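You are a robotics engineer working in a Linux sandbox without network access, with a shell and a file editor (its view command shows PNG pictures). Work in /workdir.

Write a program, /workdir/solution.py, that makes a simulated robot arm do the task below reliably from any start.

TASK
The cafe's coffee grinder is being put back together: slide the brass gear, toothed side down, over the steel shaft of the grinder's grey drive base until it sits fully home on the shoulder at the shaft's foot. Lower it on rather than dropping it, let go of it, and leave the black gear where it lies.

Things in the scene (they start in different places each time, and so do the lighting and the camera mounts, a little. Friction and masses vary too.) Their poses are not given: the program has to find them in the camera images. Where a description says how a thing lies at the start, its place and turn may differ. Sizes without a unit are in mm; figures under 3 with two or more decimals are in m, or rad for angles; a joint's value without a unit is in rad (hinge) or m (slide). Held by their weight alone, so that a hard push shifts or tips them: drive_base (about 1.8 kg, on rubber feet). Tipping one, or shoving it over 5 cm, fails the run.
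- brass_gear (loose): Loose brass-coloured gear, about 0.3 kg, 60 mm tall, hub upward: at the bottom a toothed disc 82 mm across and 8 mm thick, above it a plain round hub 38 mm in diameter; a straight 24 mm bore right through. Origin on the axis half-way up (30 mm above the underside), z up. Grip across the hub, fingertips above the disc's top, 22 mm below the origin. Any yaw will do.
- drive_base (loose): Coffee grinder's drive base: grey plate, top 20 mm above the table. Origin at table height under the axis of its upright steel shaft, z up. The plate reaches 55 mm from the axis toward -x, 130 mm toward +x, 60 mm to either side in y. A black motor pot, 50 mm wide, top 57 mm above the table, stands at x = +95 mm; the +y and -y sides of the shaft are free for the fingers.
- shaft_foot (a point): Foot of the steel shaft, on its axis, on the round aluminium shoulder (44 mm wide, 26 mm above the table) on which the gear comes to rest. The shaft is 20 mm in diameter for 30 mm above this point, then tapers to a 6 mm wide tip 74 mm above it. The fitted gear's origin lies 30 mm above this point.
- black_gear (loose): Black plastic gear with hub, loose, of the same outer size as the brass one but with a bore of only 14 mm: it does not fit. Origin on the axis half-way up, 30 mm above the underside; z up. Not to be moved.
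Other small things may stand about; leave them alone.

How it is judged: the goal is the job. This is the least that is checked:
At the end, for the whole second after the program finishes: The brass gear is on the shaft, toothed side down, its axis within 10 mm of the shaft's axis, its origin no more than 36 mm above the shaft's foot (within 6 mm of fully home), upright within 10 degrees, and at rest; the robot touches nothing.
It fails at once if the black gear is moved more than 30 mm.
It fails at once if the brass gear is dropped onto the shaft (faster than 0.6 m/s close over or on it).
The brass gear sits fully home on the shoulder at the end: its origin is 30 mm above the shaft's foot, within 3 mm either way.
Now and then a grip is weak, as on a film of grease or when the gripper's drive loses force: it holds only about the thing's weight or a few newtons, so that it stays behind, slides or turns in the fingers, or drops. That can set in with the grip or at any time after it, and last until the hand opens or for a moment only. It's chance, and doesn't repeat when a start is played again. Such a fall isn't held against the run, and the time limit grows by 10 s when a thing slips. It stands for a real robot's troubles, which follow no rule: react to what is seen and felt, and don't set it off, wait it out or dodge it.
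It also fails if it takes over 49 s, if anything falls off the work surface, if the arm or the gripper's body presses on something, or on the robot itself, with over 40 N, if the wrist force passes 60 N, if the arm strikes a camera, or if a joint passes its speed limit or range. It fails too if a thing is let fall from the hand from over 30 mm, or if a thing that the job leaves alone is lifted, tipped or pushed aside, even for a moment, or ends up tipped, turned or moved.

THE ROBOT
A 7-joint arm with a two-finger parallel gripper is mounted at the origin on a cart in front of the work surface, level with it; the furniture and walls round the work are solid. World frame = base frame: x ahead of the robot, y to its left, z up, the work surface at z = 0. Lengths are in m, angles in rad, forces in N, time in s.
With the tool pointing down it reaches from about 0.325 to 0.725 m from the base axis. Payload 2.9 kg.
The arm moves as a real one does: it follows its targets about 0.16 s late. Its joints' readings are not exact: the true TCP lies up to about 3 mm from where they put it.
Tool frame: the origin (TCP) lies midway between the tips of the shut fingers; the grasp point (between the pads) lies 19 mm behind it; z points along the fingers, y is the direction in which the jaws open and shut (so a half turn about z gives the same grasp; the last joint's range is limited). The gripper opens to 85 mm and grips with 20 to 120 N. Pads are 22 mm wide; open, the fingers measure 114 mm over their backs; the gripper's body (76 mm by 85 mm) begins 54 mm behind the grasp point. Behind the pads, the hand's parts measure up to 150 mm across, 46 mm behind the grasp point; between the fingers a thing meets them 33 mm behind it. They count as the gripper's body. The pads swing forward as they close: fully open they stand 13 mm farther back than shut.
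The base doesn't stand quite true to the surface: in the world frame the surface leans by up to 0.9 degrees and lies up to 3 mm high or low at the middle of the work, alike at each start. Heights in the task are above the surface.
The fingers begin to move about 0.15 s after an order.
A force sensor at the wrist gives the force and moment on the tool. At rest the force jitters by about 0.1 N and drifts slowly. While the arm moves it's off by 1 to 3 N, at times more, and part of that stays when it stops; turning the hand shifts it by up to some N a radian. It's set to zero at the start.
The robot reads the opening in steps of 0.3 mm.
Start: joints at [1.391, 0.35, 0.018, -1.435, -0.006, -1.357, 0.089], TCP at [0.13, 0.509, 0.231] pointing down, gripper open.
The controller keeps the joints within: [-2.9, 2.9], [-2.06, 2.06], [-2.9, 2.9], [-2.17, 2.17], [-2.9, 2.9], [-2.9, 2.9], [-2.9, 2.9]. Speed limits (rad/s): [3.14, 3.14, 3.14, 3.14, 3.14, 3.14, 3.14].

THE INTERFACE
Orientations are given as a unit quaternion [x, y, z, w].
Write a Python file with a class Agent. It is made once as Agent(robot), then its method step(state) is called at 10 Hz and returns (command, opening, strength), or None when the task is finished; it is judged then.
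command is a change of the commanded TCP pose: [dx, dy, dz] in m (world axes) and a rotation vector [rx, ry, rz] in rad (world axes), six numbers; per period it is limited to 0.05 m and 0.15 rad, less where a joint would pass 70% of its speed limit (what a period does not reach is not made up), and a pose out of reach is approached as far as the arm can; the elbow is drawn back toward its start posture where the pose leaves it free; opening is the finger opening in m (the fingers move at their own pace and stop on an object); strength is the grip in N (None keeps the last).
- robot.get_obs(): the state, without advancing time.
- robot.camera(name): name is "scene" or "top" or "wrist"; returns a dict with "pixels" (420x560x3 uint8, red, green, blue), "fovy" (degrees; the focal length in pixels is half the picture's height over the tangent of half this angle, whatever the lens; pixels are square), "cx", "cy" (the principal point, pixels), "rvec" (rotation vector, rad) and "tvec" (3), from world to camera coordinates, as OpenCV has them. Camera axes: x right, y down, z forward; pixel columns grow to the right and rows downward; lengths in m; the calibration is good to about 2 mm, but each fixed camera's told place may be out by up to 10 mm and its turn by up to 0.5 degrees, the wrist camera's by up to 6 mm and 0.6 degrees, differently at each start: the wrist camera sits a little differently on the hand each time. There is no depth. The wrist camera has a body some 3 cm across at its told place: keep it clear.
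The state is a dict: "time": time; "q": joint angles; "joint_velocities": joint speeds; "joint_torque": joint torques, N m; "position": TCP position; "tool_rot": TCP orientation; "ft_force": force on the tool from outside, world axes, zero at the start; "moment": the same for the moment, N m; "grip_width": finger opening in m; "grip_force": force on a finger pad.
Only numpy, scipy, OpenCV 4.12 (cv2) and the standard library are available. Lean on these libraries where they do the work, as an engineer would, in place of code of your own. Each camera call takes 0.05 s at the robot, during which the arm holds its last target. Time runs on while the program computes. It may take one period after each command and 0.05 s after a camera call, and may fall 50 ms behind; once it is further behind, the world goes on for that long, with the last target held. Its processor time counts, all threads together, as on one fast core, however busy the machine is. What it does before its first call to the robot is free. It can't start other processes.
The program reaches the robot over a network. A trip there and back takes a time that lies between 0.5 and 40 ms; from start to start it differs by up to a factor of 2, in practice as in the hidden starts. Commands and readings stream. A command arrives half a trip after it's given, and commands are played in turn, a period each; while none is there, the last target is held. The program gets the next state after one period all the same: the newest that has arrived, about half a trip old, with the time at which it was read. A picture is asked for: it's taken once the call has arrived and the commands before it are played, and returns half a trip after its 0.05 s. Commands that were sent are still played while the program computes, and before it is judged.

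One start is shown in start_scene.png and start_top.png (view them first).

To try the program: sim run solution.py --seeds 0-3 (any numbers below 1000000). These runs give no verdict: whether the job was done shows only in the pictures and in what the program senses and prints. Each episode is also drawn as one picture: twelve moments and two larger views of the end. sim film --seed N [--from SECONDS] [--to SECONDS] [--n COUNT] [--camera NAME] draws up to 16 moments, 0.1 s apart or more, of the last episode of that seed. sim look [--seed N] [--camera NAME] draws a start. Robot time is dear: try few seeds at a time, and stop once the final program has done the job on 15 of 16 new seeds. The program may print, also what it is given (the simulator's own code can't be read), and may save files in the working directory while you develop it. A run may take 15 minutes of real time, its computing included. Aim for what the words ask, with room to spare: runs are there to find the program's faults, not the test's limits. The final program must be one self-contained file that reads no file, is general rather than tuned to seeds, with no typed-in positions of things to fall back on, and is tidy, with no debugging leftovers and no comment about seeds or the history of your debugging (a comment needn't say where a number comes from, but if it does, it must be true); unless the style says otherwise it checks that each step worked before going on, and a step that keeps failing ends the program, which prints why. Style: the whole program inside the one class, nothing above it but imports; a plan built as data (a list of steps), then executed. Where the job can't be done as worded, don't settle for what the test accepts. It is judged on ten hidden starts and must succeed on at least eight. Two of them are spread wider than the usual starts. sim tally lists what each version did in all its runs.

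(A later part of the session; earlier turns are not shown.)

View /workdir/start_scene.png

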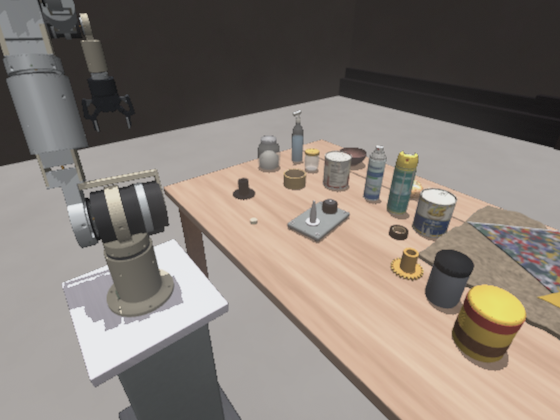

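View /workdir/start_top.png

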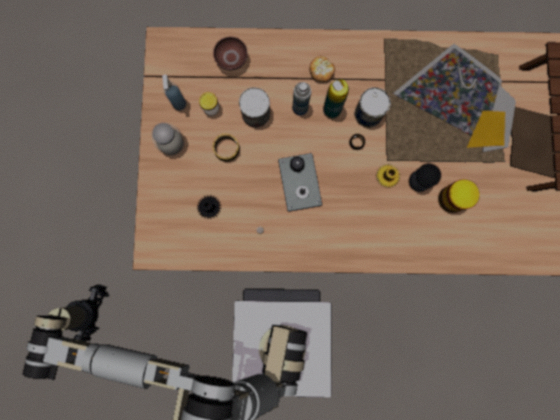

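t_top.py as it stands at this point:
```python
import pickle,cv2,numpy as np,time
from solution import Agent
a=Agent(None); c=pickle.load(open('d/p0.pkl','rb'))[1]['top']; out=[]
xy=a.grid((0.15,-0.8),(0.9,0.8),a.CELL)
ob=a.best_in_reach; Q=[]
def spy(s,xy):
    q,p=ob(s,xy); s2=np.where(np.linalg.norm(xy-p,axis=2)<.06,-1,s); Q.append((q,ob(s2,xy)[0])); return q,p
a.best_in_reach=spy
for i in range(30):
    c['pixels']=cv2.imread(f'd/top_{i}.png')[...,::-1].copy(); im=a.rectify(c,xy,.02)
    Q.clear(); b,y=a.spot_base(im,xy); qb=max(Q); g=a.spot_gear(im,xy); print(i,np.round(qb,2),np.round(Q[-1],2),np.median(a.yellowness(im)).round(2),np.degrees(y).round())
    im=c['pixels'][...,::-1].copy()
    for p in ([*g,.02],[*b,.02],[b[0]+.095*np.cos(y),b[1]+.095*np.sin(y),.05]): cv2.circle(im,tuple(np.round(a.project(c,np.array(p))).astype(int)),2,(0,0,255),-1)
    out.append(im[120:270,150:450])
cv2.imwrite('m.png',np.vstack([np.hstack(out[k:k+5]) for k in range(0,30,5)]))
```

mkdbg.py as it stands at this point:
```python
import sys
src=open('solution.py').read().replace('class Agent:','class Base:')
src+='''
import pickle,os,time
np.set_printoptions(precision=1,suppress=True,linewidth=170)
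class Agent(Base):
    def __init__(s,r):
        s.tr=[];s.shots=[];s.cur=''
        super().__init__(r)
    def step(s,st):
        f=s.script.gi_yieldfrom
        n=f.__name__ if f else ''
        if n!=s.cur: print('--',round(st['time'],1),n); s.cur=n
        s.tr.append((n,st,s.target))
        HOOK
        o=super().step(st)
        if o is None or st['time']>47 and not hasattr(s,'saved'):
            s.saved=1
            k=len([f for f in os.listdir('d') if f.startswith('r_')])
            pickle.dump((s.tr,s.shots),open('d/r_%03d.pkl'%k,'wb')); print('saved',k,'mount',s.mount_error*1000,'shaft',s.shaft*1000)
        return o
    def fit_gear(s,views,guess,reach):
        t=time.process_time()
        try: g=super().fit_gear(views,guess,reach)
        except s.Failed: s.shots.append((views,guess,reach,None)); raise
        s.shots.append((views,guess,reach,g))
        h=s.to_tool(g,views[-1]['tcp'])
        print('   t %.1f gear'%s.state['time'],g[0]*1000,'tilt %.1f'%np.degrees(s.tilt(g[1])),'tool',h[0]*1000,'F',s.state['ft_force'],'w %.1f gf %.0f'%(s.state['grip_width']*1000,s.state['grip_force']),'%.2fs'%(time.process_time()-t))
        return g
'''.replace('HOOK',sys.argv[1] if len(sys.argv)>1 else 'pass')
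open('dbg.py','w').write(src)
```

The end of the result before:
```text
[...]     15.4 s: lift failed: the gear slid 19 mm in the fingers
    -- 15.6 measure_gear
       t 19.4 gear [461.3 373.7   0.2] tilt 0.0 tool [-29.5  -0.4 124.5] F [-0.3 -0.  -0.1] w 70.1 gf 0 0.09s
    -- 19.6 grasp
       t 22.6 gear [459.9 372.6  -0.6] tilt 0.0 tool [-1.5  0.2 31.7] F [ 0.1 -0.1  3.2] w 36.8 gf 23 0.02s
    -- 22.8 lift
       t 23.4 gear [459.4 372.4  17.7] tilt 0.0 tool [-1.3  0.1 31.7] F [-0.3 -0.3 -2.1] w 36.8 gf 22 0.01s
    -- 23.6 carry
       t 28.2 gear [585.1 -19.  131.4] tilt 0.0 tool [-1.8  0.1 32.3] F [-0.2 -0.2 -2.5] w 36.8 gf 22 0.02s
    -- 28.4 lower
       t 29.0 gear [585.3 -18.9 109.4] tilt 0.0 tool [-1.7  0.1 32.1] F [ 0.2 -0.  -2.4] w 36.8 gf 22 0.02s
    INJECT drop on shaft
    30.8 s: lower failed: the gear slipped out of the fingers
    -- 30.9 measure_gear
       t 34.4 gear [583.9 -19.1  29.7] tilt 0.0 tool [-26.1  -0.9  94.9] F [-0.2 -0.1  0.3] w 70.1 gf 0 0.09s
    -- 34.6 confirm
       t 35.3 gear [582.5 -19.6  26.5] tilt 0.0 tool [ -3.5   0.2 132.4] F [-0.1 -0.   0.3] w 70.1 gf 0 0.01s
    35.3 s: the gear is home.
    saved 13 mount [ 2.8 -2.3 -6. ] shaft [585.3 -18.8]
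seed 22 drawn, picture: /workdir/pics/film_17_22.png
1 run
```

```bash
cd /workdir; cat solution.py; awk 'length>100' solution.py
```

```text
import cv2
import numpy as np
from scipy.ndimage import gaussian_filter1d
from scipy.optimize import least_squares
from scipy.spatial.transform import Rotation, Slerp


class Agent:
    """Fits the brass gear onto the shaft of the grinder's drive base.

    The top camera finds gear and base roughly. The wrist camera measures the shaft, the gear
    on the table and the gear in the hand, so that its mounting error cancels. The gear is
    lowered by feel. Each step of the plan is a generator that yields one motion command per
    period and raises Failed if its check doesn't pass.

    A gear pose is a pair: the centre of its underside, and its axis (towards the hub).
    """

    class Failed(Exception):
        """A step's check didn't pass."""

    class Dropped(Failed):
        """The gear is no longer in the hand."""

    class Hopeless(Failed):
        """Trying again won't help."""

    # The things (m).
    DISC_RADIUS, DISC_HEIGHT = 0.041, 0.008
    HUB_RADIUS, GEAR_HEIGHT = 0.019, 0.060
    SHOULDER_RADIUS, SHOULDER_Z, TIP_Z = 0.022, 0.026, 0.100
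    PLATE_X, PLATE_HALF_WIDTH, POT_X = (-0.055, 0.130), 0.060, 0.095

    # Handling (m, N, rad, s).
    PERIOD = 0.1
    OPENING, STRENGTH = 0.070, 22.0
    GRIP_HEIGHT = 0.031     # TCP above the gear's underside; keeps the shaft's tip off the palm
    CARRY_Z = 0.130         # gear's underside; clears the tip even if the gear slides
    LOOK_Z = 0.160          # TCP while travelling empty and looking
    NEAREST, FARTHEST = 0.335, 0.725
    TOUCH = 5.0             # rise in force that counts as contact
    LEVEL, STEEPEST = np.radians(6), np.radians(35)

    CELL = 0.003            # grid of the overhead map
    UP = np.array([0.0, 0.0, 1.0])
    ANGLES = np.linspace(0, 2 * np.pi, 72, endpoint=False)
    CIRCLE = np.c_[np.cos(ANGLES), np.sin(ANGLES)]

    def __init__(self, robot):
        cv2.setNumThreads(1)
        self.robot = robot
        self.plan = [
            # step, step to go on from if it fails, failures allowed
            (self.survey, self.survey, 2),
            (self.measure_shaft, self.survey, 2),
            (self.search_gear, self.search_gear, 1),
            (self.measure_gear, self.search_gear, 2),
            (self.grasp, self.measure_gear, 3),
            (self.lift, self.measure_gear, 3),
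            (self.carry, self.carry, 2),
            (self.lower, self.carry, 2),
            (self.release, self.release, 1),
            (self.confirm, self.measure_gear, 2),
        ]
        rims = [(self.DISC_RADIUS, 0), (self.DISC_RADIUS, self.DISC_HEIGHT),
                (self.HUB_RADIUS, self.GEAR_HEIGHT)]
        self.gear_model = np.vstack([self.at_height(r * self.CIRCLE, z) for r, z in rims])
        self.state = None
        self.opening = self.OPENING
        self.target = self.target_rot = None    # commanded TCP pose
        self.park = self.park_rot = None        # start pose, out of the top camera's way
        self.mount = None                       # wrist camera's told pose in the tool frame
        self.mount_error = np.zeros(3)          # correction to its place, tool frame
        self.height_known = False
        self.map_shift = np.zeros(2)            # from the overhead map to the wrist camera's world
        self.clutter = self.shaft = self.base_yaw = None
        self.gear = None                        # gear pose as last seen; None if it is lost
        self.held = None                        # gear pose in the tool frame while it is held
        self.empty_force = 0.0                  # upward force reading with nothing in the hand
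        self.script = self.execute()

    def step(self, state):
        self.state = state
        command = next(self.script, None)
        return None if command is None else (command, self.opening, self.STRENGTH)

    def execute(self):
        """Runs the plan. A step may return the step to go on from."""
        self.resync()
        self.park, self.park_rot = self.target, self.target_rot
        order = [entry[0] for entry in self.plan]
        failures = dict.fromkeys(order, 0)
        index = 0
        while index < len(order):
            action, fallback, allowed = self.plan[index]
            try:
                jump = yield from action()
                index = order.index(jump) if jump else index + 1
            except self.Failed as reason:
                failures[action] += 1
                print(f"{self.state['time']:.1f} s: {action.__name__} failed: {reason}")
                if failures[action] > allowed or isinstance(reason, self.Hopeless):
                    print(f"Giving up at {action.__name__}: {reason}.")
                    return
                dropped = isinstance(reason, self.Dropped)
                index = order.index(self.measure_gear if dropped else fallback)
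        print(f"{self.state['time']:.1f} s: the gear is home.")

    # ---------------------------------------------------------------- steps

    def survey(self):
        """Finds base and gear from above."""
        yield from self.clear_view()
        image, xy = self.overhead_map()
        self.shaft, self.base_yaw = self.spot_base(image, xy)
        gear = self.spot_gear(image, xy)
        self.gear = (np.r_[gear, 0], self.UP)
        busy = np.maximum(self.greyness(image), self.brassiness(image))
        busy[np.linalg.norm(xy - gear, axis=2) < self.DISC_RADIUS + 0.012] = 0
        self.clutter = xy[busy > 0.5]
        self.map_shift = np.zeros(2)

    def measure_shaft(self):
        """Looks straight down on the shoulder twice, with a quarter turn of the hand between.
        The two disagree by the camera's mounting error, which is solved for with the place."""
        bearing = np.arctan2(self.shaft[1], self.shaft[0])
        guess, rows, seen = self.shaft, [], []
        for yaw in (bearing + np.pi / 2, bearing):
            rot = self.hand(yaw)
            yield from self.view_from(guess, rot, (0.068, -0.02))
            guess = self.fit_shoulder(self.look(), guess)
            rows.append(np.c_[np.eye(2), -rot.as_matrix()[:2, :2]])
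            seen.append(guess)
        shaft, error = np.linalg.solve(np.vstack(rows), np.concatenate(seen)).reshape(2, 2)
        if np.linalg.norm(error) > 0.016:
            raise self.Failed("the two views of the shaft disagree")
        self.mount_error[:2] += error
        self.map_shift = shaft - self.shaft
        self.shaft = shaft
        self.gear = (self.gear[0] + np.r_[self.map_shift, 0], self.UP)

    def search_gear(self):
        """Finds the gear again with the top camera, if it has been lost."""
        if self.gear is None:
            yield from self.clear_view()
            image, xy = self.overhead_map()
            self.gear = (np.r_[self.spot_gear(image, xy) + self.map_shift, 0], self.UP)

    def measure_gear(self):
        """Frees the hand, then measures the loose gear from two places."""
        if self.held is not None:
            drop = self.held_in_world()[0][2] + 0.005
            yield from self.feel_down(self.target[2] - drop, 0.02, np.array(self.state["ft_force"]))
        if self.opening < self.OPENING:
            yield from self.let_go()
        guess, self.gear = self.gear[0][:2], None
        yield from self.rise()
        rot = self.hand(self.freest_yaw(guess))
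        yield from self.view_from(guess, rot, (0.045, 0.0))
        first = self.look()
        xy = self.grid(guess - 0.2, guess + 0.2, self.CELL)
        rough = np.r_[self.spot_gear(self.rectify(first, xy, 0.02), xy), 0.01]
        yield from self.view_from(rough[:2], rot, (-0.03, 0.0), self.TIP_Z + 0.025)
        place, axis = self.fit_gear([first, self.look()], (rough, self.UP), reach=0.03)
        if not self.height_known:
            if abs(place[2]) > 0.02 or self.tilt(axis) > 2 * self.LEVEL:
                raise self.Failed("what looks like the gear doesn't stand on the table")
            self.mount_error[2] += place[2]
            place[2], self.height_known = 0.0, True
        self.gear = (place, axis)
        if self.is_home(self.gear):
            return self.confirm
        if self.tilt(axis) > self.STEEPEST:
            raise self.Hopeless("the gear has fallen over and can't be gripped hub upward")
        if np.linalg.norm(place[:2]) > self.FARTHEST + 0.02:
            raise self.Hopeless("the gear is out of reach")

    def grasp(self):
        """Comes down along the gear's axis and closes on the hub."""
        place, axis = self.gear
        if self.tilt(axis) < self.LEVEL:
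            axis = self.UP
        rot = self.turn_onto(self.UP, axis) * self.hand(self.freest_yaw(place[:2]))
        above = place + axis * (self.GEAR_HEIGHT + 0.015)
        if (rot * self.target_rot.inv()).magnitude() > 0.2:
            yield from self.move(np.r_[above[:2], max(above[2], self.target[2])], rot)
        yield from self.move(above, rot)
        yield from self.settle()
        yield from self.move(place + axis * self.GRIP_HEIGHT, rot, speed=0.06, guard=10.0)
        yield from self.settle()
        self.empty_force = self.state["ft_force"][2]
        self.opening = 0.0
        yield from self.wait_for_fingers()
        width, force = self.state["grip_width"], self.state["grip_force"]
        if abs(width - 2 * self.HUB_RADIUS) > 0.005 or force < 0.5 * self.STRENGTH:
            raise self.Failed(f"poor grip ({width * 1000:.0f} mm, {force:.0f} N)")
        self.held = self.to_tool(self.gear, self.tcp())
        yield from self.look_at_held()

    def lift(self):
        """Lifts a little, and only goes higher if the gear came along without sliding."""
        before = self.held[0]
        along = -self.target_rot.apply(self.UP)
        yield from self.move(self.target + 0.02 * along, self.target_rot, speed=0.08)
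        yield from self.wait(3)
        yield from self.look_at_held()
        slide = np.linalg.norm(self.held[0] - before)
        if slide > 0.005:
            raise self.Failed(f"the gear slid {slide * 1000:.0f} mm in the fingers")

    def carry(self):
        """Brings the gear, upright, over the shaft, and lines it up by what the camera sees."""
        height = self.CARRY_Z - self.held_in_world()[0][2]
        yield from self.move(self.target + height * self.UP, self.target_rot)
        yield from self.move(*self.pose_over_shaft(self.CARRY_Z))
        for tolerance in (0.001, 0.0015, 0.002, 0.003):
            yield from self.settle()
            yield from self.look_at_held()
            place, axis = self.held_in_world()
            offset = np.linalg.norm(place[:2] - self.shaft)
            if offset < tolerance and self.tilt(axis) < self.LEVEL:
                return
            yield from self.move(*self.pose_over_shaft(max(place[2], self.TIP_Z + 0.015)))
        raise self.Failed("the gear won't stay lined up with the shaft")

    def lower(self):
        """Lowers the gear in stages, seeing after each where it hangs, until the shoulder
        bears it."""
        stages = [(self.TIP_Z + 0.008, 0.05), (self.SHOULDER_Z + 0.035, 0.03),
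                  (self.SHOULDER_Z + 0.009, 0.03), (self.SHOULDER_Z - 0.015, 0.007)]
        hanging = np.array(self.state["ft_force"])
        for z, speed in stages:
            drop = self.held_in_world()[0][2] - z
            touched = yield from self.feel_down(self.target[2] - drop, speed, hanging)
            yield from self.wait(2)
            yield from self.look_at_held()
            if touched and self.is_home(self.held_in_world()):
                return
            if touched:
                raise self.Failed("the gear catches before it is home")
        if not self.is_home(self.held_in_world()):
            raise self.Failed("the shoulder was never felt")

    def release(self):
        """Opens the hand and draws it straight up."""
        yield from self.let_go()
        yield from self.rise()

    def confirm(self):
        """Sees that the gear, left alone, sits on the shoulder."""
        yield from self.view_from(self.shaft, self.target_rot, (0.0, 0.0))
        home = (np.r_[self.shaft, self.SHOULDER_Z], self.UP)
        self.gear = self.fit_gear([self.look()], home, reach=0.02)
        if not self.is_home(self.gear):
            raise self.Failed("the gear isn't seen on the shoulder")

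    # ---------------------------------------------------------------- gear and hand

    def is_home(self, gear):
        place, axis = gear
        return (np.linalg.norm(place[:2] - self.shaft) < 0.008
                and place[2] < self.SHOULDER_Z + 0.009 and self.tilt(axis) < 2 * self.LEVEL)

    def tcp(self):
        return np.array(self.state["position"]), Rotation.from_quat(self.state["tool_rot"])

    @staticmethod
    def to_tool(gear, tcp):
        position, rot = tcp
        return rot.inv().apply(gear[0] - position), rot.inv().apply(gear[1])

    def held_in_world(self, tcp=None):
        position, rot = tcp or self.tcp()
        return position + rot.apply(self.held[0]), rot.apply(self.held[1])

    def pose_over_shaft(self, z):
        """TCP pose with the held gear upright on the shaft's axis, its underside at z, and the
        fingers on the shaft's free sides."""
        bearing = np.arctan2(self.shaft[1], self.shaft[0])
        rot = self.hand(bearing + (self.base_yaw - bearing + np.pi / 2) % np.pi - np.pi / 2)
        axis = rot.apply(self.held[1])
        if self.tilt(axis) > self.LEVEL:
            rot = self.turn_onto(axis, self.UP) * rot
        return np.r_[self.shaft, z] - rot.apply(self.held[0]), rot

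    def freest_yaw(self, xy):
        """Hand yaw for a grip at xy that keeps the fingers' backs clear of other things."""
        pot = self.shaft + self.POT_X * np.array([np.cos(self.base_yaw), np.sin(self.base_yaw)])
        points = np.vstack([self.shaft, pot, self.clutter + self.map_shift]) - xy
        weights = np.r_[3000, 3000, np.ones(len(self.clutter))]
        turns = np.radians(np.arange(-75, 76, 15))
        yaws = np.arctan2(xy[1], xy[0]) + turns
        costs = 10 * turns ** 2
        for k, yaw in enumerate(yaws):
            x, y, _ = self.hand(yaw).inv().apply(self.at_height(points, 0)).T
            costs[k] += weights @ np.exp(-((x / 0.03) ** 2 + ((abs(y) - 0.055) / 0.03) ** 2))
        return yaws[costs.argmin()]

    def check_grip(self):
        if self.held is not None and self.state["grip_width"] < 2 * self.HUB_RADIUS - 0.012:
            self.gear, self.held = self.held_in_world(), None
            raise self.Dropped("the gear slipped out of the fingers")

    def look_at_held(self):
        """Updates the gear's pose in the hand. If the pictures don't show it, the last pose
        stands for as long as the gear's weight is felt."""
        for _ in range(2):
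            self.check_grip()
            view = self.look()
            try:
                gear = self.fit_gear([view], self.held_in_world(view["tcp"]), reach=0.02)
            except self.Failed as reason:
                print(f"gear in the hand: {reason}")
                yield from self.wait(2)
< truncated lines 315-356 >
...p.arccos(np.clip(axis[2], -1, 1))

    def resync(self):
        self.target, self.target_rot = self.tcp()

    def command(self, shift, turn=(0.0, 0.0, 0.0)):
        self.target = self.target + shift
        self.target_rot = Rotation.from_rotvec(turn) * self.target_rot
        yield np.r_[shift, turn]
        self.check_grip()

    def wait(self, periods):
        for _ in range(periods):
            yield from self.command(np.zeros(3))

    def move(self, position, rot, speed=0.48, guard=25.0):
        """Smooth move with the given peak speed, in an arc about the robot's base so that it
        stays within reach. Backs off if it meets a force above the guard."""
        start, goal = (np.array([np.hypot(p[0], p[1]), np.arctan2(p[1], p[0]), p[2]])
                       for p in (self.target, position))
        swing = Rotation.from_euler("z", [start[1], goal[1]])
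        wrist = Slerp([0, 1], swing.inv() * Rotation.concatenate([self.target_rot, rot]))
        distance = np.linalg.norm(position - self.target)
        angle = (wrist(1) * wrist(0).inv()).magnitude() + 0.5 * abs(goal[1] - start[1])
        duration = max(1.5 * distance / speed, np.sqrt(5 * distance), 1.15 * angle, self.PERIOD)
        t = np.linspace(0, 1, int(np.ceil(duration / self.PERIOD)) + 1)[1:]
        rest = np.array(self.state["ft_force"])
        for share in np.clip(t * t * (3 - 2 * t), 0, 1):
            radius, bearing, z = start + share * (goal - start)
            about_base = Rotation.from_euler("z", bearing)
            yield from self.command(about_base.apply([radius, 0, z]) - self.target,
                                    (about_base * wrist(share) * self.target_rot.inv()).as_rotvec())
            if np.linalg.norm(self.state["ft_force"] - rest) > guard:
                yield from self.command(self.tcp()[0] - self.target + 0.003 * self.UP)
                yield from self.wait(3)
                raise self.Failed("the hand met something on its way")

    def settle(self):
        """Waits for the arm to stop and makes up what it fell short of its target."""
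        goal, goal_rot = self.target, self.target_rot
        for attempt in range(2):
            yield from self.wait(3)
            for _ in range(8):
                if np.abs(self.state["joint_velocities"]).max() < 0.02:
                    break
                yield from self.wait(1)
            position, rot = self.tcp()
            close = (np.linalg.norm(goal - position) < 0.002
                     and (goal_rot * rot.inv()).magnitude() < 0.01)
            self.resync()
            if close or attempt:
                return
            yield from self.move(goal, goal_rot)

    def rise(self):
        if self.target[2] < self.LOOK_Z - 0.01:
            yield from self.move(np.r_[self.target[:2], self.LOOK_Z], self.target_rot, speed=0.2)

    def clear_view(self):
        if np.linalg.norm(self.target - self.park) > 0.01:
            yield from self.rise()
            yield from self.move(np.r_[self.target[:2], self.park[2]], self.target_rot)
            yield from self.move(self.park, self.park_rot)
            yield from self.settle()

    def view_from(self, xy, rot, offset, z=LOOK_Z):
        """Stops with xy at the given offset in the tool frame, as far as the reach allows."""
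        place = xy - rot.apply(np.r_[offset, 0])[:2]
        radius = np.linalg.norm(place)
        place *= np.clip(radius, self.NEAREST, self.FARTHEST) / radius
        yield from self.move(np.r_[place, z], rot)
        yield from self.settle()

    def feel_down(self, z, speed, rest):
        """Lowers the TCP to z, giving way to sideways forces; rest is the force reading without
        contact. Returns whether it was stopped by contact from below."""
        while self.target[2] > z + 1e-6:
            force = self.state["ft_force"] - rest
            if force[2] > self.TOUCH:
                yield from self.command((self.tcp()[0][2] - self.target[2]) * self.UP)
                return True
            side = np.linalg.norm(force[:2])
            give = force[:2] / max(side, 1) * np.clip((side - 1.5) * 1e-4, 0, 6e-4)
            pace = speed if side < self.TOUCH else min(speed, 0.005)
            yield from self.command(np.r_[give, -min(pace * self.PERIOD, self.target[2] - z)])
        return False

    # ---------------------------------------------------------------- vision

    def look(self):
        """Wrist picture, its pose corrected for the mounting error, with the TCP's pose then."""
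        view = dict(self.robot.camera("wrist"))
        camera_rot = Rotation.from_rotvec(np.ravel(view["rvec"])).inv()
        camera = -camera_rot.apply(np.ravel(view["tvec"]))
        if self.mount is None:
            position, rot = self.tcp()
            self.mount = (rot.inv().apply(camera - position), rot.inv() * camera_rot)
        rot = camera_rot * self.mount[1].inv()
        view["tcp"] = (camera - rot.apply(self.mount[0]), rot)
        view["tvec"] = -camera_rot.inv().apply(camera + rot.apply(self.mount_error))
        return view

    @staticmethod
    def at_height(xy, z):
        return np.concatenate([xy, np.full(xy.shape[:-1] + (1,), z)], axis=-1)

    @staticmethod
    def grid(low, high, cell):
        axes = [np.arange(a, b, cell) for a, b in zip(low, high)]
        return np.dstack(np.meshgrid(*axes, indexing="ij"))

    @staticmethod
    def project(view, points):
        focal = view["pixels"].shape[0] / 2 / np.tan(np.radians(view["fovy"]) / 2)
        rot = Rotation.from_rotvec(np.ravel(view["rvec"])).as_matrix()
        local = points @ rot.T + np.ravel(view["tvec"])
        return focal * local[..., :2] / local[..., 2:] + (view["cx"], view["cy"])

    def rectify(self, view, xy, z):
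        """The picture's colours at the points xy of the plane at height z."""
        pixels = self.project(view, self.at_height(xy, z)).astype(np.float32)
        return cv2.remap(view["pixels"].astype(np.float32), pixels, None, cv2.INTER_LINEAR,
                         borderMode=cv2.BORDER_REPLICATE)

    def overhead_map(self):
        """The top camera's picture laid out on a grid that covers the arm's reach."""
        xy = self.grid((0.15, -0.8), (0.9, 0.8), self.CELL)
        return self.rectify(self.robot.camera("top"), xy, 0.02), xy

    @staticmethod
    def contrast(image, inside, outside):
        """At each place, the image's mean under one mask less its mean under the other."""
        kernel = inside / inside.sum() - outside / outside.sum()
        return cv2.filter2D(image, -1, kernel.astype(np.float32))

    def ring_contrast(self, image, cell, inside, outside):
        steps = np.arange(-int(outside[1] / cell), int(outside[1] / cell) + 1) * cell
        radius = np.hypot(*np.meshgrid(steps, steps))
        return self.contrast(image, *[(radius >= a) & (radius < b) for a, b in (inside, outside)])

    @staticmethod
    def yellowness(image):
        return (image[..., 1] - image[..., 2]) / (image[..., 1] + 15)

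    def brassiness(self, image):
        """0 on the table, 1 on brass."""
        yellow = self.yellowness(image)
        table = np.clip(np.median(yellow), 0.15, 0.35)
        return np.clip((yellow - table - 0.1) / 0.2, 0, 1).astype(np.float32)

    @staticmethod
    def greyness(image):
        """0 on the wooden table, 1 on grey or black."""
        return np.clip(((image[..., 2] + 3) / (image[..., 0] + 3) - 0.72) / 0.15, 0, 1)

    def best_in_reach(self, score, xy):
        radius = np.linalg.norm(xy, axis=2)
        score = np.where((radius > self.NEAREST - 0.06) & (radius < self.FARTHEST + 0.03), score, -1)
        cell = np.unravel_index(score.argmax(), score.shape)
        return score[cell], xy[cell]

    def spot_gear(self, image, xy):
        """A brass disc of the gear's size with none around it."""
        score = self.ring_contrast(self.brassiness(image), self.CELL, (0.014, 0.037), (0.048, 0.06))
        quality, place = self.best_in_reach(score, xy)
        if quality < 0.4:
            raise self.Failed("no brass gear in sight")
        return place

    def spot_base(self, image, xy):
        """A grey rectangle with a bright shoulder and a dark pot. Returns shaft place and yaw."""
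        grey, light = self.greyness(image), np.log(image.mean(axis=2) + 10)
        shoulder = np.minimum(self.ring_contrast(light, self.CELL, (0.011, 0.02), (0.026, 0.04)), 0.4)
        dark = np.clip(-self.ring_contrast(light, self.CELL, (0, 0.022), (0.03, 0.045)), 0, 0.4)
        steps = np.arange(-55, 56) * self.CELL
        u, v = np.meshgrid(steps, steps, indexing="ij")
        middle, half_length = np.mean(self.PLATE_X), np.ptp(self.PLATE_X) / 2
        found = []
        for yaw in np.radians(np.arange(-180, 180, 10)):
            cos, sin = np.cos(yaw), np.sin(yaw)
            outside = np.maximum(abs(u * cos + v * sin - middle) - half_length,
                                 abs(v * cos - u * sin) - self.PLATE_HALF_WIDTH)
            plate = self.contrast(grey, outside < -0.003, (outside > 0.003) & (outside < 0.018))
            pot = np.roll(dark, np.rint(np.array([cos, sin]) * -self.POT_X / self.CELL).astype(int), (0, 1))
            found.append((*self.best_in_reach(plate + shoulder + 0.5 * pot, xy), yaw))
        quality, place, yaw = max(found, key=lambda entry: entry[0])
        if quality < 0.7:
            raise self.Failed("no drive base in sight")
        return place, yaw

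    def fit_shoulder(self, view, guess):
        """Centre of the bright shoulder near the guess, from a circle fitted to its edge."""
        cell, radius = 0.001, self.SHOULDER_RADIUS
        xy = self.grid(guess - 0.075, guess + 0.075, cell)
        light = self.rectify(view, xy, self.SHOULDER_Z).mean(axis=2)
        score = self.ring_contrast(light, cell, (radius - 0.005, radius - 0.001),
                                   (radius + 0.001, radius + 0.005))
        score[np.linalg.norm(xy - guess, axis=2) > 0.045] = -np.inf
        centre = xy[np.unravel_index(score.argmax(), score.shape)]
        rays = centre + np.arange(radius - 0.005, radius + 0.005, 1e-4)[:, None] * self.CIRCLE[:, None]
        slope = gaussian_filter1d(self.rectify(view, rays, self.SHOULDER_Z).mean(axis=2), 5, order=1)
        edge = rays[np.arange(len(rays)), slope.argmin(axis=1)]
        fit = least_squares(lambda x: np.linalg.norm(edge - x[:2], axis=1) - x[2],
                            np.r_[centre, radius], loss="cauchy", f_scale=3e-4)
        if np.mean(abs(fit.fun) < 6e-4) < 0.5 or abs(fit.x[2] - radius) > 0.0015:
            raise self.Failed("the shaft's shoulder can't be made out")
        return fit.x[:2]

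    def axis_of(self, lean):
        """The gear's axis for a lean, which is a horizontal rotation vector."""
        return Rotation.from_rotvec(np.r_[lean, 0]).apply(self.UP)

    def model_pixels(self, view, place, lean):
        points = Rotation.from_rotvec(np.r_[lean, 0]).apply(self.gear_model) + place
        return self.project(view, points)

    def brass_extent(self, view, place, lean, reach):
        """How far the brass within reach of the expected outline extends in each direction of
        the picture, and for which directions that edge is in plain view."""
        image = view["pixels"].astype(np.float32)
        expected = self.model_pixels(view, place, lean)
        region = np.full(image.shape[:2], 255, np.uint8)
        cv2.fillConvexPoly(region, cv2.convexHull(np.rint(expected).astype(np.int32)), 0)
        scale = np.ptp(expected[:len(self.CIRCLE), 0]) / (2 * self.DISC_RADIUS)
        near = cv2.distanceTransform(region, cv2.DIST_L2, 3) < reach * scale
        yellow = self.yellowness(image)
        if not near.any():
            raise self.Failed("the gear's place is out of the picture")
        brass, table = np.percentile(yellow[near], 92), np.clip(np.median(yellow), 0.15, 0.35)
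        mask = (near & (yellow > (brass + table) / 2)).astype(np.uint8)
        _, labels, stats, _ = cv2.connectedComponentsWithStats(mask)
        mask &= stats[labels, cv2.CC_STAT_AREA] > 60
        if brass < table + 0.15 or mask.sum() < 500:
            raise self.Failed("no brass where the gear should be")
        hull = cv2.convexHull(cv2.findNonZero(mask))[:, 0]
        extents = hull @ self.CIRCLE.T
        beyond = hull[extents.argmax(axis=0)] + 3 * self.CIRCLE
        in_picture = np.all((beyond > 0) & (beyond < np.array(mask.shape[::-1]) - 1), axis=1)
        return extents.max(axis=0) + 0.1, in_picture

    def fit_gear(self, views, guess, reach):
        """Gear pose whose outline matches the brass in the pictures. Brass that falls short of
        the outline may be hidden, and counts for less. It is taken to be upright unless a
        lean fits clearly better."""
        place, lean = guess[0], self.turn_onto(self.UP, guess[1]).as_rotvec()[:2]
        outlines = [self.brass_extent(view, place, lean, reach) for view in views]

        def misfit(place, lean):
            return np.concatenate([
                ((self.model_pixels(view, place, lean) @ self.CIRCLE.T).max(axis=0) - extent)[usable]
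                for view, (extent, usable) in zip(views, outlines)])

        def solve(function, start):
            for loss in ("soft_l1", "cauchy"):
                fit = least_squares(function, start, loss=loss, f_scale=0.6, max_nfev=12, ftol=1e-3,
                                    x_scale=[0.001, 0.001, 0.001, 0.02, 0.02][:len(start)])
                start = fit.x
            return fit

        fit = solve(lambda x: misfit(x, np.zeros(2)), place)
        around = self.CIRCLE[::18]
        leaning, lying = [lean, *0.3 * around], 2.0 * around
        place, lean, middle = fit.x, np.zeros(2), fit.x + 0.02 * self.UP
        for starts, good_enough in ((leaning, 0.85), (lying, 0.5)):
            if np.mean(abs(fit.fun) < 1.0) >= good_enough:
                break
            trials = [solve(lambda x: misfit(x[:3], x[3:]),
                            np.r_[middle - 0.02 * self.axis_of(start), start]) for start in starts]
            best = min(trials, key=lambda trial: trial.cost)
            if best.cost < 0.6 * fit.cost:
                fit, place, lean = best, best.x[:3], best.x[3:]
        if np.mean(abs(fit.fun) < 2.0) < 0.6:
            raise self.Failed("the brass in the picture doesn't match the gear")
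        return place, self.axis_of(lean)
        score = np.where((radius > self.NEAREST - 0.06) & (radius < self.FARTHEST + 0.03), score, -1)
        shoulder = np.minimum(self.ring_contrast(light, self.CELL, (0.011, 0.02), (0.026, 0.04)), 0.4)
            pot = np.roll(dark, np.rint(np.array([cos, sin]) * -self.POT_X / self.CELL).astype(int), (0, 1))
        rays = centre + np.arange(radius - 0.005, radius + 0.005, 1e-4)[:, None] * self.CIRCLE[:, None]
        slope = gaussian_filter1d(self.rectify(view, rays, self.SHOULDER_Z).mean(axis=2), 5, order=1)
                ((self.model_pixels(view, place, lean) @ self.CIRCLE.T).max(axis=0) - extent)[usable]
```

```bash
cd /workdir; python3 - <<'E'
s=open('solution.py').read()
def rep(a,b):
    global s
    assert s.count(a)==1,(a,s.count(a)); s=s.replace(a,b)
rep('''        if self.tilt(axis) > self.LEVEL:
            rot = self.turn_onto(axis''','''        if self.tilt(axis) > self.LEVEL / 2:
            rot = self.turn_onto(axis''')
rep('''        score = np.where((radius > self.NEAREST - 0.06) & (radius < self.FARTHEST + 0.03), score, -1)
''','''        in_reach = (radius > self.NEAREST - 0.06) & (radius < self.FARTHEST + 0.03)
        score = np.where(in_reach, score, -1)
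''')
rep('''        shoulder = np.minimum(self.ring_contrast(light, self.CELL, (0.011, 0.02), (0.026, 0.04)), 0.4)
        dark = np.clip(-self.ring_contrast(light, self.CELL, (0, 0.022), (0.03, 0.045)), 0, 0.4)
''','''        shoulder = self.ring_contrast(light, self.CELL, (0.011, 0.02), (0.026, 0.04)).clip(max=0.4)
        dark = self.ring_contrast(-light, self.CELL, (0, 0.022), (0.03, 0.045)).clip(0, 0.4)
''')
rep('''            pot = np.roll(dark, np.rint(np.array([cos, sin]) * -self.POT_X / self.CELL).astype(int), (0, 1))
''','''            to_pot = np.rint(np.array([cos, sin]) * self.POT_X / self.CELL).astype(int)
            pot = np.roll(dark, -to_pot, axis=(0, 1))
''')
rep('''        rays = centre + np.arange(radius - 0.005, radius + 0.005, 1e-4)[:, None] * self.CIRCLE[:, None]
        slope = gaussian_filter1d(self.rectify(view, rays, self.SHOULDER_Z).mean(axis=2), 5, order=1)
        edge = rays[np.arange(len(rays)), slope.argmin(axis=1)]
''','''        radii = np.arange(radius - 0.005, radius + 0.005, 1e-4)
        rays = centre + radii[:, None] * self.CIRCLE[:, None]
        profiles = self.rectify(view, rays, self.SHOULDER_Z).mean(axis=2)
        edge = rays[np.arange(len(rays)), gaussian_filter1d(profiles, 5, order=1).argmin(axis=1)]
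''')
rep('''            return np.concatenate([
                ((self.model_pixels(view, place, lean) @ self.CIRCLE.T).max(axis=0) - extent)[usable]
                for view, (extent, usable) in zip(views, outlines)])
''','''            models = [self.model_pixels(view, place, lean) @ self.CIRCLE.T for view in views]
            return np.concatenate([(model.max(axis=0) - extent)[usable]
                                   for model, (extent, usable) in zip(models, outlines)])
''')
rep('''in the pictures. Brass that falls short of
        the outline may be hidden, and counts for less. It is taken to be upright unless a
        lean fits clearly better."""''','''in the pictures; a robust loss discounts the
        parts hidden by the fingers. It is taken to be upright unless a lean fits clearly better."""''')
rep("for which directions that edge is in plain view","for which directions that edge lies within the picture")
rep('''            return np.concatenate([(model''','''            return np.concatenate([(model''')
open('solution.py','w').write(s)
E
awk 'length>100' solution.py; python3 t_top.py | awk '{print $2,$NF}' | tr '\n' ' '; echo; sim run solution.py --seeds 100-107
```

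```text
[1.45 -20.0 [1.51 20.0 [1.29 -20.0 [1.43 0.0 [1.29 -20.0 [1.42 -10.0 [1.28 -10.0 [1.42 -10.0 [1.41 10.0 [1.32 10.0 [1.54 -10.0 [1.44 -20.0 [1.34 -20.0 [1.54 -10.0 [1.4 20.0 [1.31 -20.0 [1.29 -10.0 [1.29 0.0 [1.48 -20.0 [1.58 -20.0 [1.45 0.0 [1.4 -20.0 [1.28 10.0 [1.59 -20.0 [1.32 0.0 [1.38 -10.0 [1.53 10.0 [1.37 -10.0 [1.48 -20.0 [1.6 -10.0 
seed 100: ran (26.88 s, 0.46 s of it while the program computed)
  peaks (forces smoothed over 0.04 s; joint_speed as a share of its limit): {'wrist_N': 11.7, 'joint_speed': 0.39}
  printed:
    25.5 s: the gear is home.
seed 101: ran (28.93 s, 0.4 s of it while the program computed)
  peaks (forces smoothed over 0.04 s; joint_speed as a share of its limit): {'wrist_N': 8.29, 'joint_speed': 0.39}
  printed:
    27.5 s: the gear is home.
seed 102: ran (31.27 s, 0.56 s of it while the program computed)
  peaks (forces smoothed over 0.04 s; joint_speed as a share of its limit): {'wrist_N': 8.39, 'joint_speed': 0.39}
  printed:
    29.9 s: the gear is home.
seed 103: ran (36.92 s, 0.5 s of it while the program computed)
  peaks (forces smoothed over 0.04 s; joint_speed as a share of its limit): {'wrist_N': 12.41, 'joint_speed': 1.0}
  printed:
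    16.9 s: carry failed: the gear slipped out of the fingers
    35.5 s: the gear is home.
seed 104: ran (28.03 s, 0.42 s of it while the program computed)
  peaks (forces smoothed over 0.04 s; joint_speed as a share of its limit): {'wrist_N': 8.64, 'joint_speed': 0.37}
  printed:
    26.6 s: the gear is home.
seed 105: ran (31.16 s, 0.25 s of it while the program computed)
  peaks (forces smoothed over 0.04 s; joint_speed as a share of its limit): {'wrist_N': 4.3, 'joint_speed': 0.41}
  printed:
    29.8 s: the gear is home.
seed 106: ran (28.99 s, 0.57 s of it while the program computed)
  peaks (forces smoothed over 0.04 s; joint_speed as a share of its limit): {'wrist_N': 11.62, 'joint_speed': 0.39}
  printed:
    27.6 s: the gear is home.
seed 107: ran (30.78 s, 0.36 s of it while the program computed)
  peaks (forces smoothed over 0.04 s; joint_speed as a share of its limit): {'wrist_N': 9.62, 'joint_speed': 0.38}
  printed:
    29.4 s: the gear is home.
seed 100 drawn, picture: /workdir/pics/film_25_100.png
seed 101 drawn, picture: /workdir/pics/film_25_101.png
seed 102 drawn, picture: /workdir/pics/film_25_102.png
seed 103 drawn, picture: /workdir/pics/film_25_103.png
seed 104 drawn, picture: /workdir/pics/film_25_104.png
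seed 105 drawn, picture: /workdir/pics/film_25_105.png
seed 106 drawn, picture: /workdir/pics/film_25_106.png
seed 107 drawn, picture: /workdir/pics/film_25_107.png
8 run
```

```bash
cd /workdir; sim film --seed 103 --from 15.9 --to 17.4 --n 16 --camera wrist; sim tally | tail -3
```

View /workdir/pics/film_25_103.png

```text
picture: /workdir/pics/part_1_103.png
version 7, dbg.py: 6 runs, on seeds 20-25; peak wrist force 12 N, highest fall 0 mm, largest shift of a thing to be left alone 0 mm
version 8, dbg.py: 1 runs, on seeds 22; peak wrist force 12 N, highest fall 28 mm, largest shift of a thing to be left alone 0 mm
version 9, solution.py as it stands: 8 runs, on seeds 100-107; peak wrist force 12 N, highest fall 63 mm, largest shift of a thing to be left alone 0 mm
```

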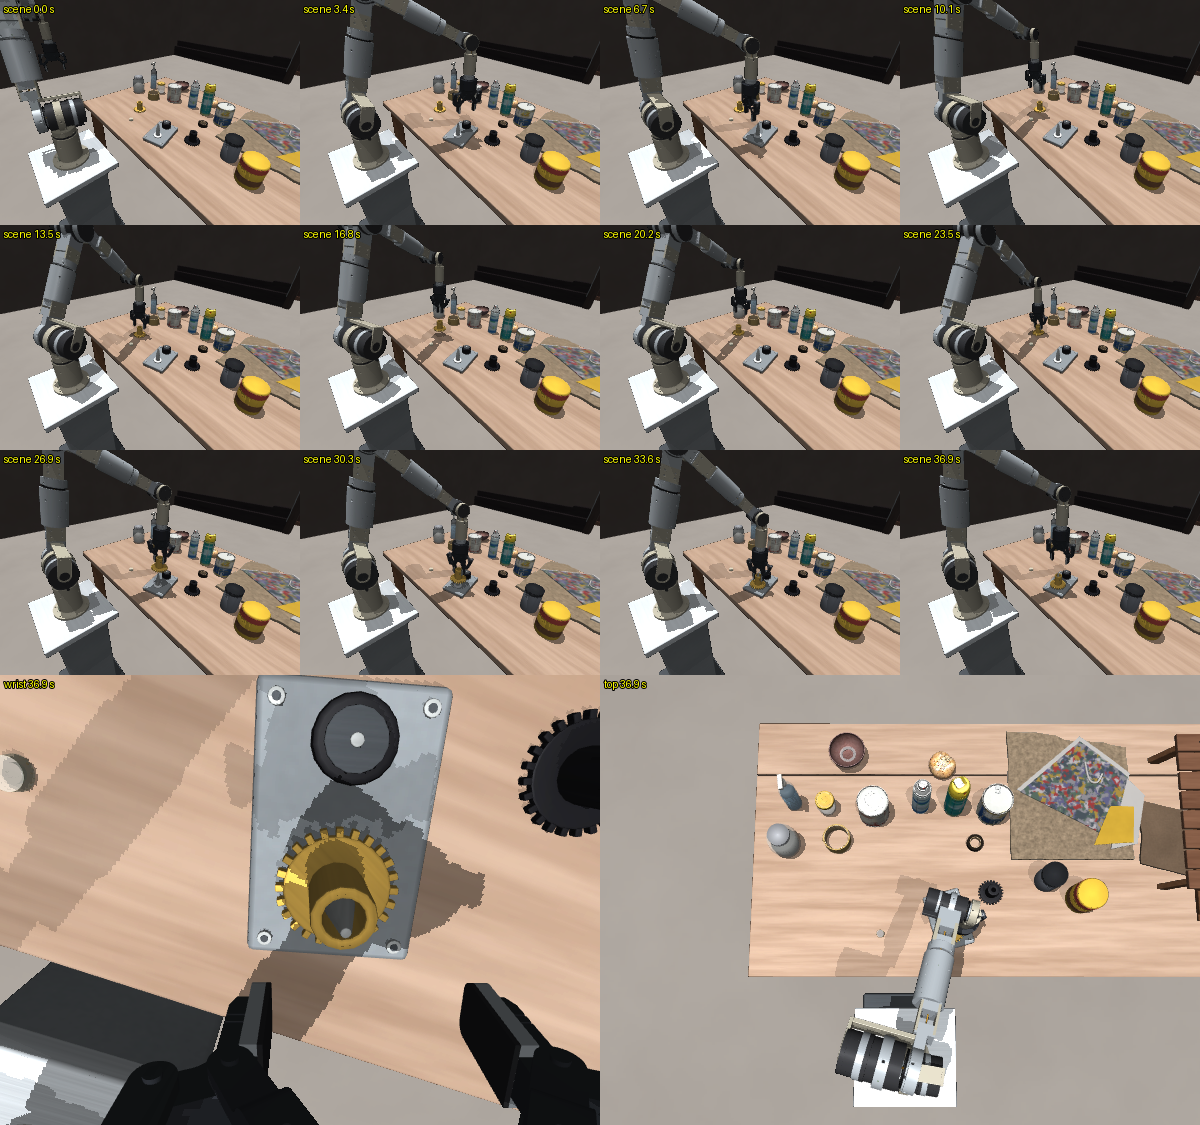

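View /workdir/pics/part_1_103.png

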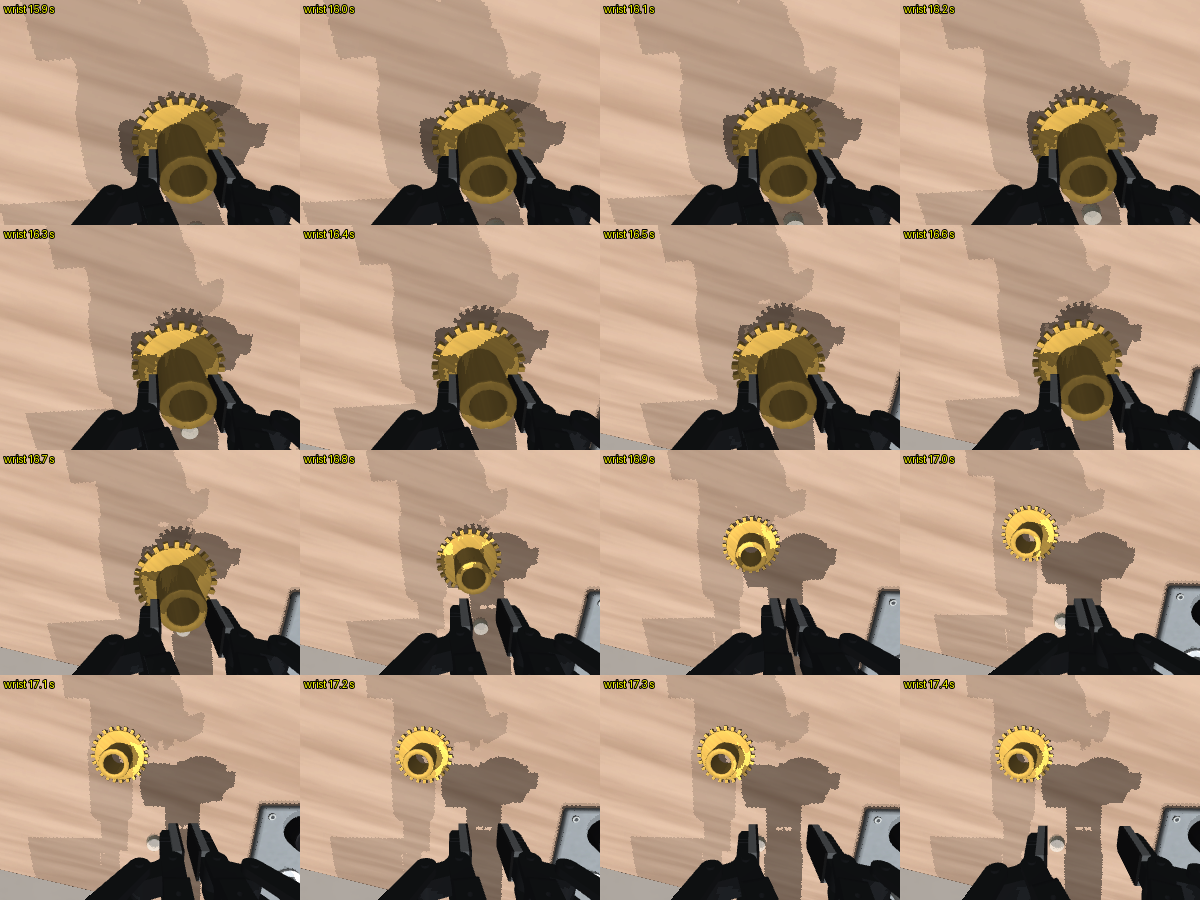

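```bash
cd /workdir; python3 - <<'E'
s=open('solution.py').read()
def rep(a,b):
    global s
    assert s.count(a)==1,(a,s.count(a)); s=s.replace(a,b)
rep("    OPENING, STRENGTH = 0.070, 22.0\n","""    OPENING, STRENGTH = 0.070, 20.0
    CLOSED = 0.026          # well under the hub's width, yet empty fingers miss the shaft
""")
rep("self.opening = 0.0\n","self.opening = self.CLOSED\n")
rep('self.state["grip_width"] < 2 * self.HUB_RADIUS - 0.012','self.state["grip_width"] < self.CLOSED + 0.005')
open('solution.py','w').write(s)
E
python3 mkdbg.py; sim run dbg.py --seeds 103
```

```text
seed 103: ran (29.08 s, 0.46 s of it while the program computed)
  peaks (forces smoothed over 0.04 s; joint_speed as a share of its limit): {'wrist_N': 11.0, 'joint_speed': 0.42}
  printed:
    -- 0.6 measure_shaft
    -- 8.0 measure_gear
       t 11.5 gear [503.1 148.4  -2.5] tilt 0.0 tool [-31.    0.7 127.6] F [-0.3  0.   0.1] w 70.1 gf 0 0.11s
    -- 11.7 grasp
       t 14.8 gear [502.1 148.7  -0.5] tilt 0.0 tool [-0.1 -0.5 30.9] F [ 0.5 -0.2  2.9] w 38.0 gf 21 0.05s
    -- 15.0 lift
       t 15.6 gear [502.1 149.   18.2] tilt 0.0 tool [ 0.1 -0.6 30.7] F [-0.4 -0.2 -2.1] w 38.0 gf 20 0.01s
    -- 15.8 carry
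       t 18.9 gear [ 394.3 -150.5  128.4] tilt 0.0 tool [-0.8 -0.1 32.1] F [ 0.  -0.2 -2.1] w 38.0 gf 20 0.06s
       t 19.9 gear [ 395.3 -149.8  128.7] tilt 0.0 tool [-0.5 -0.2 31.8] F [-0.  -0.1 -2.2] w 38.0 gf 20 0.06s
    -- 20.1 lower
       t 20.7 gear [ 395.3 -150.2  109. ] tilt 0.0 tool [-0.4 -0.3 31.6] F [-0.1 -0.1 -2.3] w 38.0 gf 20 0.07s
       t 22.7 gear [ 395.4 -149.6   60.3] tilt 0.0 tool [-0.3 -0.4 31.4] F [-0.2  0.1 -2.3] w 38.0 gf 20 0.01s
       t 23.9 gear [ 394.6 -149.9   34.7] tilt 0.0 tool [-0.7 -0.4 31.7] F [-2.5 -1.5 -1.9] w 38.0 gf 20 0.02s
       t 25.7 gear [ 394.9 -150.    27. ] tilt 0.0 tool [-0.2 -0.5 31. ] F [-2.9  1.6 10.3] w 38.0 gf 21 0.01s
    -- 25.9 release
    -- 27.4 confirm
       t 27.7 gear [ 395.  -149.7   24.3] tilt 0.0 tool [  0.6   0.2 134.9] F [-0.5  0.  -0.6] w 70.1 gf 0 0.01s
    27.7 s: the gear is home.
    saved 14 mount [ 4.5 -4.8 -2.5] shaft [ 395.1 -149.8]
seed 103 drawn, picture: /workdir/pics/film_26_103.png
1 run
```

```bash
cd /workdir; sim run solution.py --seeds 200-207 | grep -v -e printed: -e drawn
```

```text
seed 200: ran (27.61 s, 0.48 s of it while the program computed)
  peaks (forces smoothed over 0.04 s; joint_speed as a share of its limit): {'wrist_N': 13.96, 'joint_speed': 0.39}
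    26.2 s: the gear is home.
seed 201: ran (29.32 s, 0.38 s of it while the program computed)
  peaks (forces smoothed over 0.04 s; joint_speed as a share of its limit): {'wrist_N': 10.49, 'joint_speed': 0.37}
    27.9 s: the gear is home.
seed 202: ran (29.14 s, 0.37 s of it while the program computed)
  peaks (forces smoothed over 0.04 s; joint_speed as a share of its limit): {'wrist_N': 10.65, 'joint_speed': 0.39}
    27.7 s: the gear is home.
seed 203: ran (26.78 s, 0.45 s of it while the program computed)
  peaks (forces smoothed over 0.04 s; joint_speed as a share of its limit): {'wrist_N': 13.94, 'joint_speed': 0.4}
    25.4 s: the gear is home.
seed 204: ran (26.52 s, 0.36 s of it while the program computed)
  peaks (forces smoothed over 0.04 s; joint_speed as a share of its limit): {'wrist_N': 9.92, 'joint_speed': 0.39}
    25.1 s: the gear is home.
seed 205: ran (26.95 s, 0.41 s of it while the program computed)
  peaks (forces smoothed over 0.04 s; joint_speed as a share of its limit): {'wrist_N': 7.05, 'joint_speed': 0.38}
    25.6 s: the gear is home.
seed 206: ran (29.2 s, 0.38 s of it while the program computed)
  peaks (forces smoothed over 0.04 s; joint_speed as a share of its limit): {'wrist_N': 7.04, 'joint_speed': 0.38}
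    27.8 s: the gear is home.
seed 207: ran (29.99 s, 0.41 s of it while the program computed)
  peaks (forces smoothed over 0.04 s; joint_speed as a share of its limit): {'wrist_N': 9.99, 'joint_speed': 0.4}
    28.6 s: the gear is home.
8 run
```

```bash
cd /workdir; sim run solution.py --seeds 208-215 | grep -v -e printed: -e drawn; sim tally | tail -3; python3 - <<'E'
import cv2,numpy as np,glob
I=[]
for s in range(200,216):
    im=cv2.imread(glob.glob(f'pics/film_*_{s}.png')[0])[675:,:600]
    im=cv2.resize(im,None,fx=.7,fy=.7,interpolation=cv2.INTER_AREA); cv2.putText(im,str(s),(5,40),0,.7,(0,0,255),2); I.append(im)
cv2.imwrite('m.png',np.vstack([np.hstack(I[k:k+4]) for k in range(0,16,4)]))
E
```

View /workdir/m.png

```text
seed 208: ran (29.46 s, 0.31 s of it while the program computed)
  peaks (forces smoothed over 0.04 s; joint_speed as a share of its limit): {'wrist_N': 7.62, 'joint_speed': 0.38}
    28.1 s: the gear is home.
seed 209: ran (27.63 s, 0.48 s of it while the program computed)
  peaks (forces smoothed over 0.04 s; joint_speed as a share of its limit): {'wrist_N': 7.95, 'joint_speed': 0.39}
    26.2 s: the gear is home.
seed 210: ran (30.6 s, 0.4 s of it while the program computed)
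  peaks (forces smoothed over 0.04 s; joint_speed as a share of its limit): {'wrist_N': 9.97, 'joint_speed': 0.4}
    29.2 s: the gear is home.
seed 211: ran (27.26 s, 0.33 s of it while the program computed)
  peaks (forces smoothed over 0.04 s; joint_speed as a share of its limit): {'wrist_N': 9.49, 'joint_speed': 0.38}
    25.9 s: the gear is home.
seed 212: ran (24.97 s, 1.1 s of it while the program computed)
  peaks (forces smoothed over 0.04 s; joint_speed as a share of its limit): {'wrist_N': 1.48, 'joint_speed': 0.3}
    4.4 s: measure_shaft failed: the shaft's shoulder can't be made out
    13.3 s: measure_shaft failed: the shaft's shoulder can't be made out
    23.6 s: measure_shaft failed: the shaft's shoulder can't be made out
    Giving up at measure_shaft: the shaft's shoulder can't be made out.
seed 213: ran (36.39 s, 0.45 s of it while the program computed)
  peaks (forces smoothed over 0.04 s; joint_speed as a share of its limit): {'wrist_N': 12.25, 'joint_speed': 0.38}
    16.0 s: lift failed: the gear slid 20 mm in the fingers
    35.0 s: the gear is home.
seed 214: ran (31.24 s, 0.52 s of it while the program computed)
  peaks (forces smoothed over 0.04 s; joint_speed as a share of its limit): {'wrist_N': 8.13, 'joint_speed': 0.39}
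    29.8 s: the gear is home.
seed 215: ran (27.96 s, 0.28 s of it while the program computed)
  peaks (forces smoothed over 0.04 s; joint_speed as a share of its limit): {'wrist_N': 9.7, 'joint_speed': 0.37}
    26.6 s: the gear is home.
8 run
version 9, solution.py: 8 runs, on seeds 100-107; peak wrist force 12 N, highest fall 63 mm, largest shift of a thing to be left alone 0 mm
version 10, dbg.py: 1 runs, on seeds 103; peak wrist force 11 N, highest fall 0 mm, largest shift of a thing to be left alone 0 mm
version 11, solution.py as it stands: 16 runs, on seeds 200-215; peak wrist force 14 N, highest fall 0 mm, largest shift of a thing to be left alone 0 mm
```

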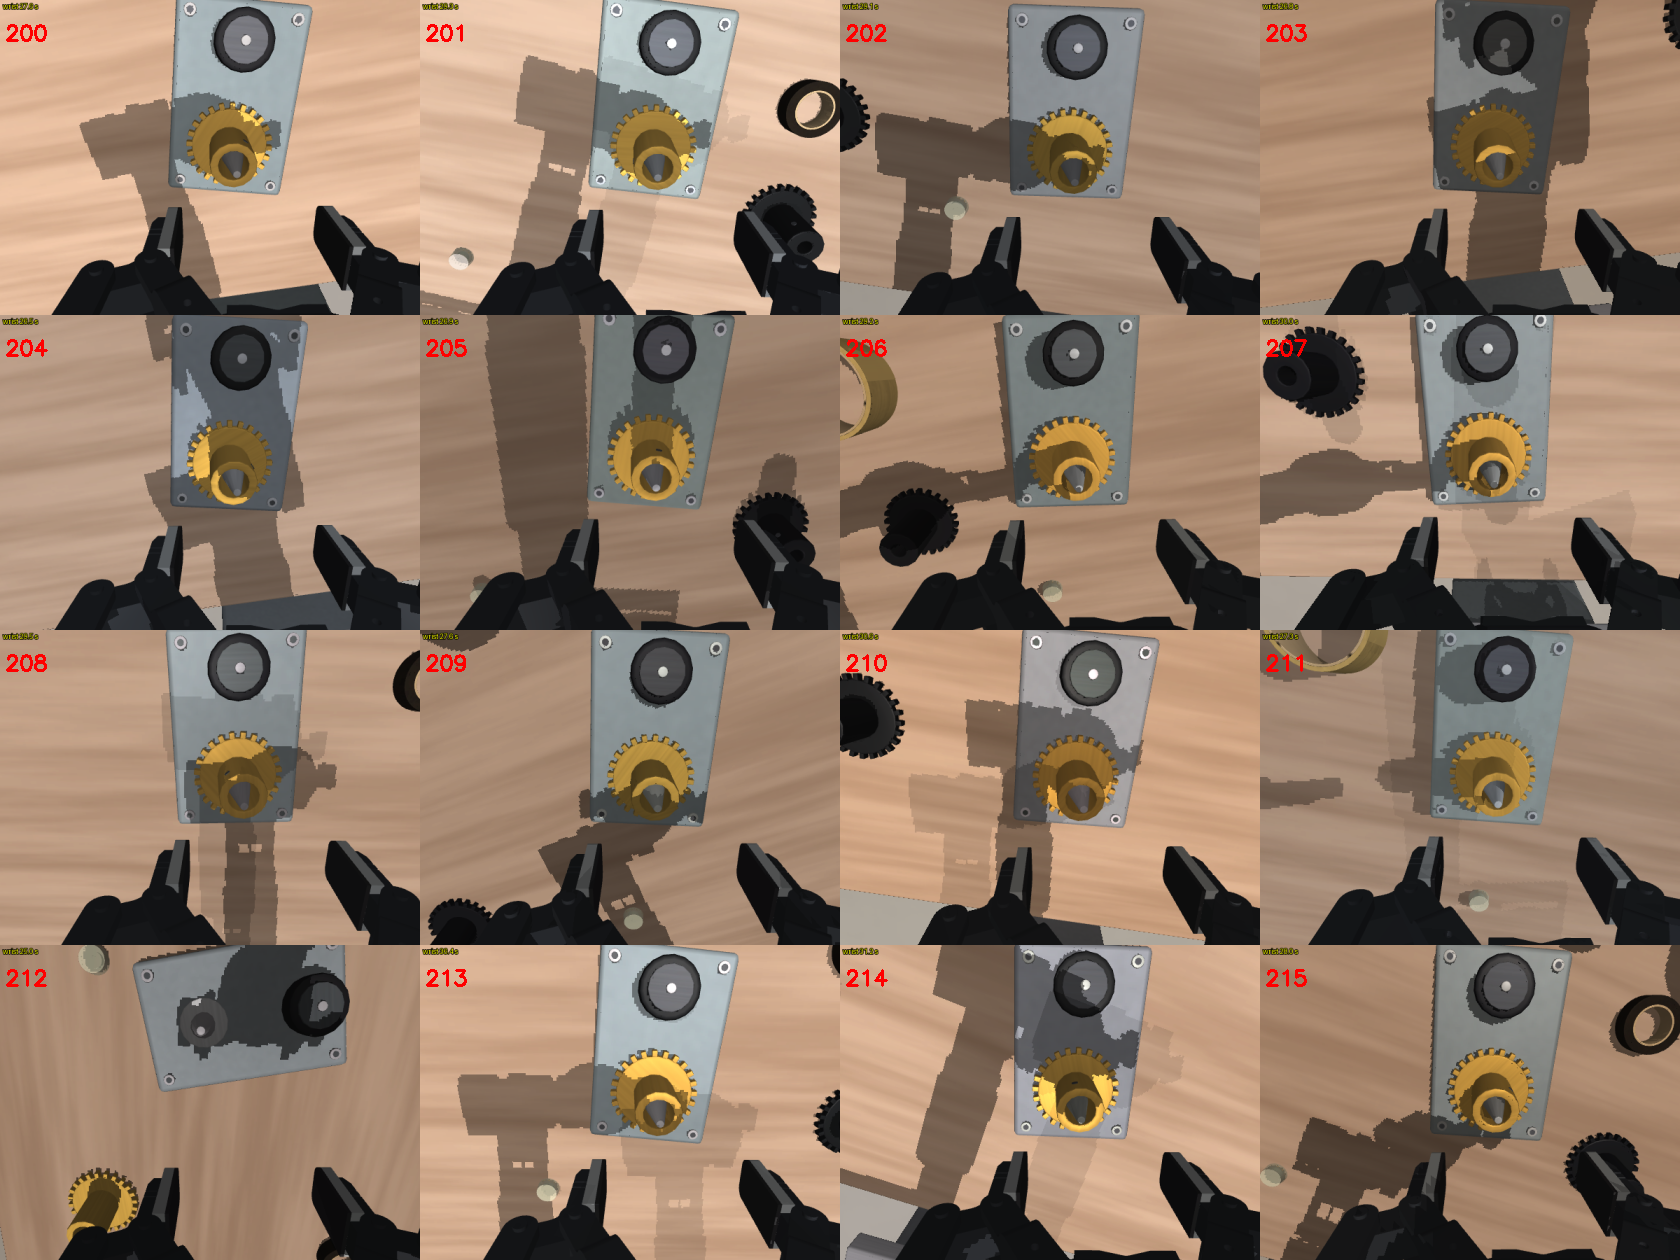

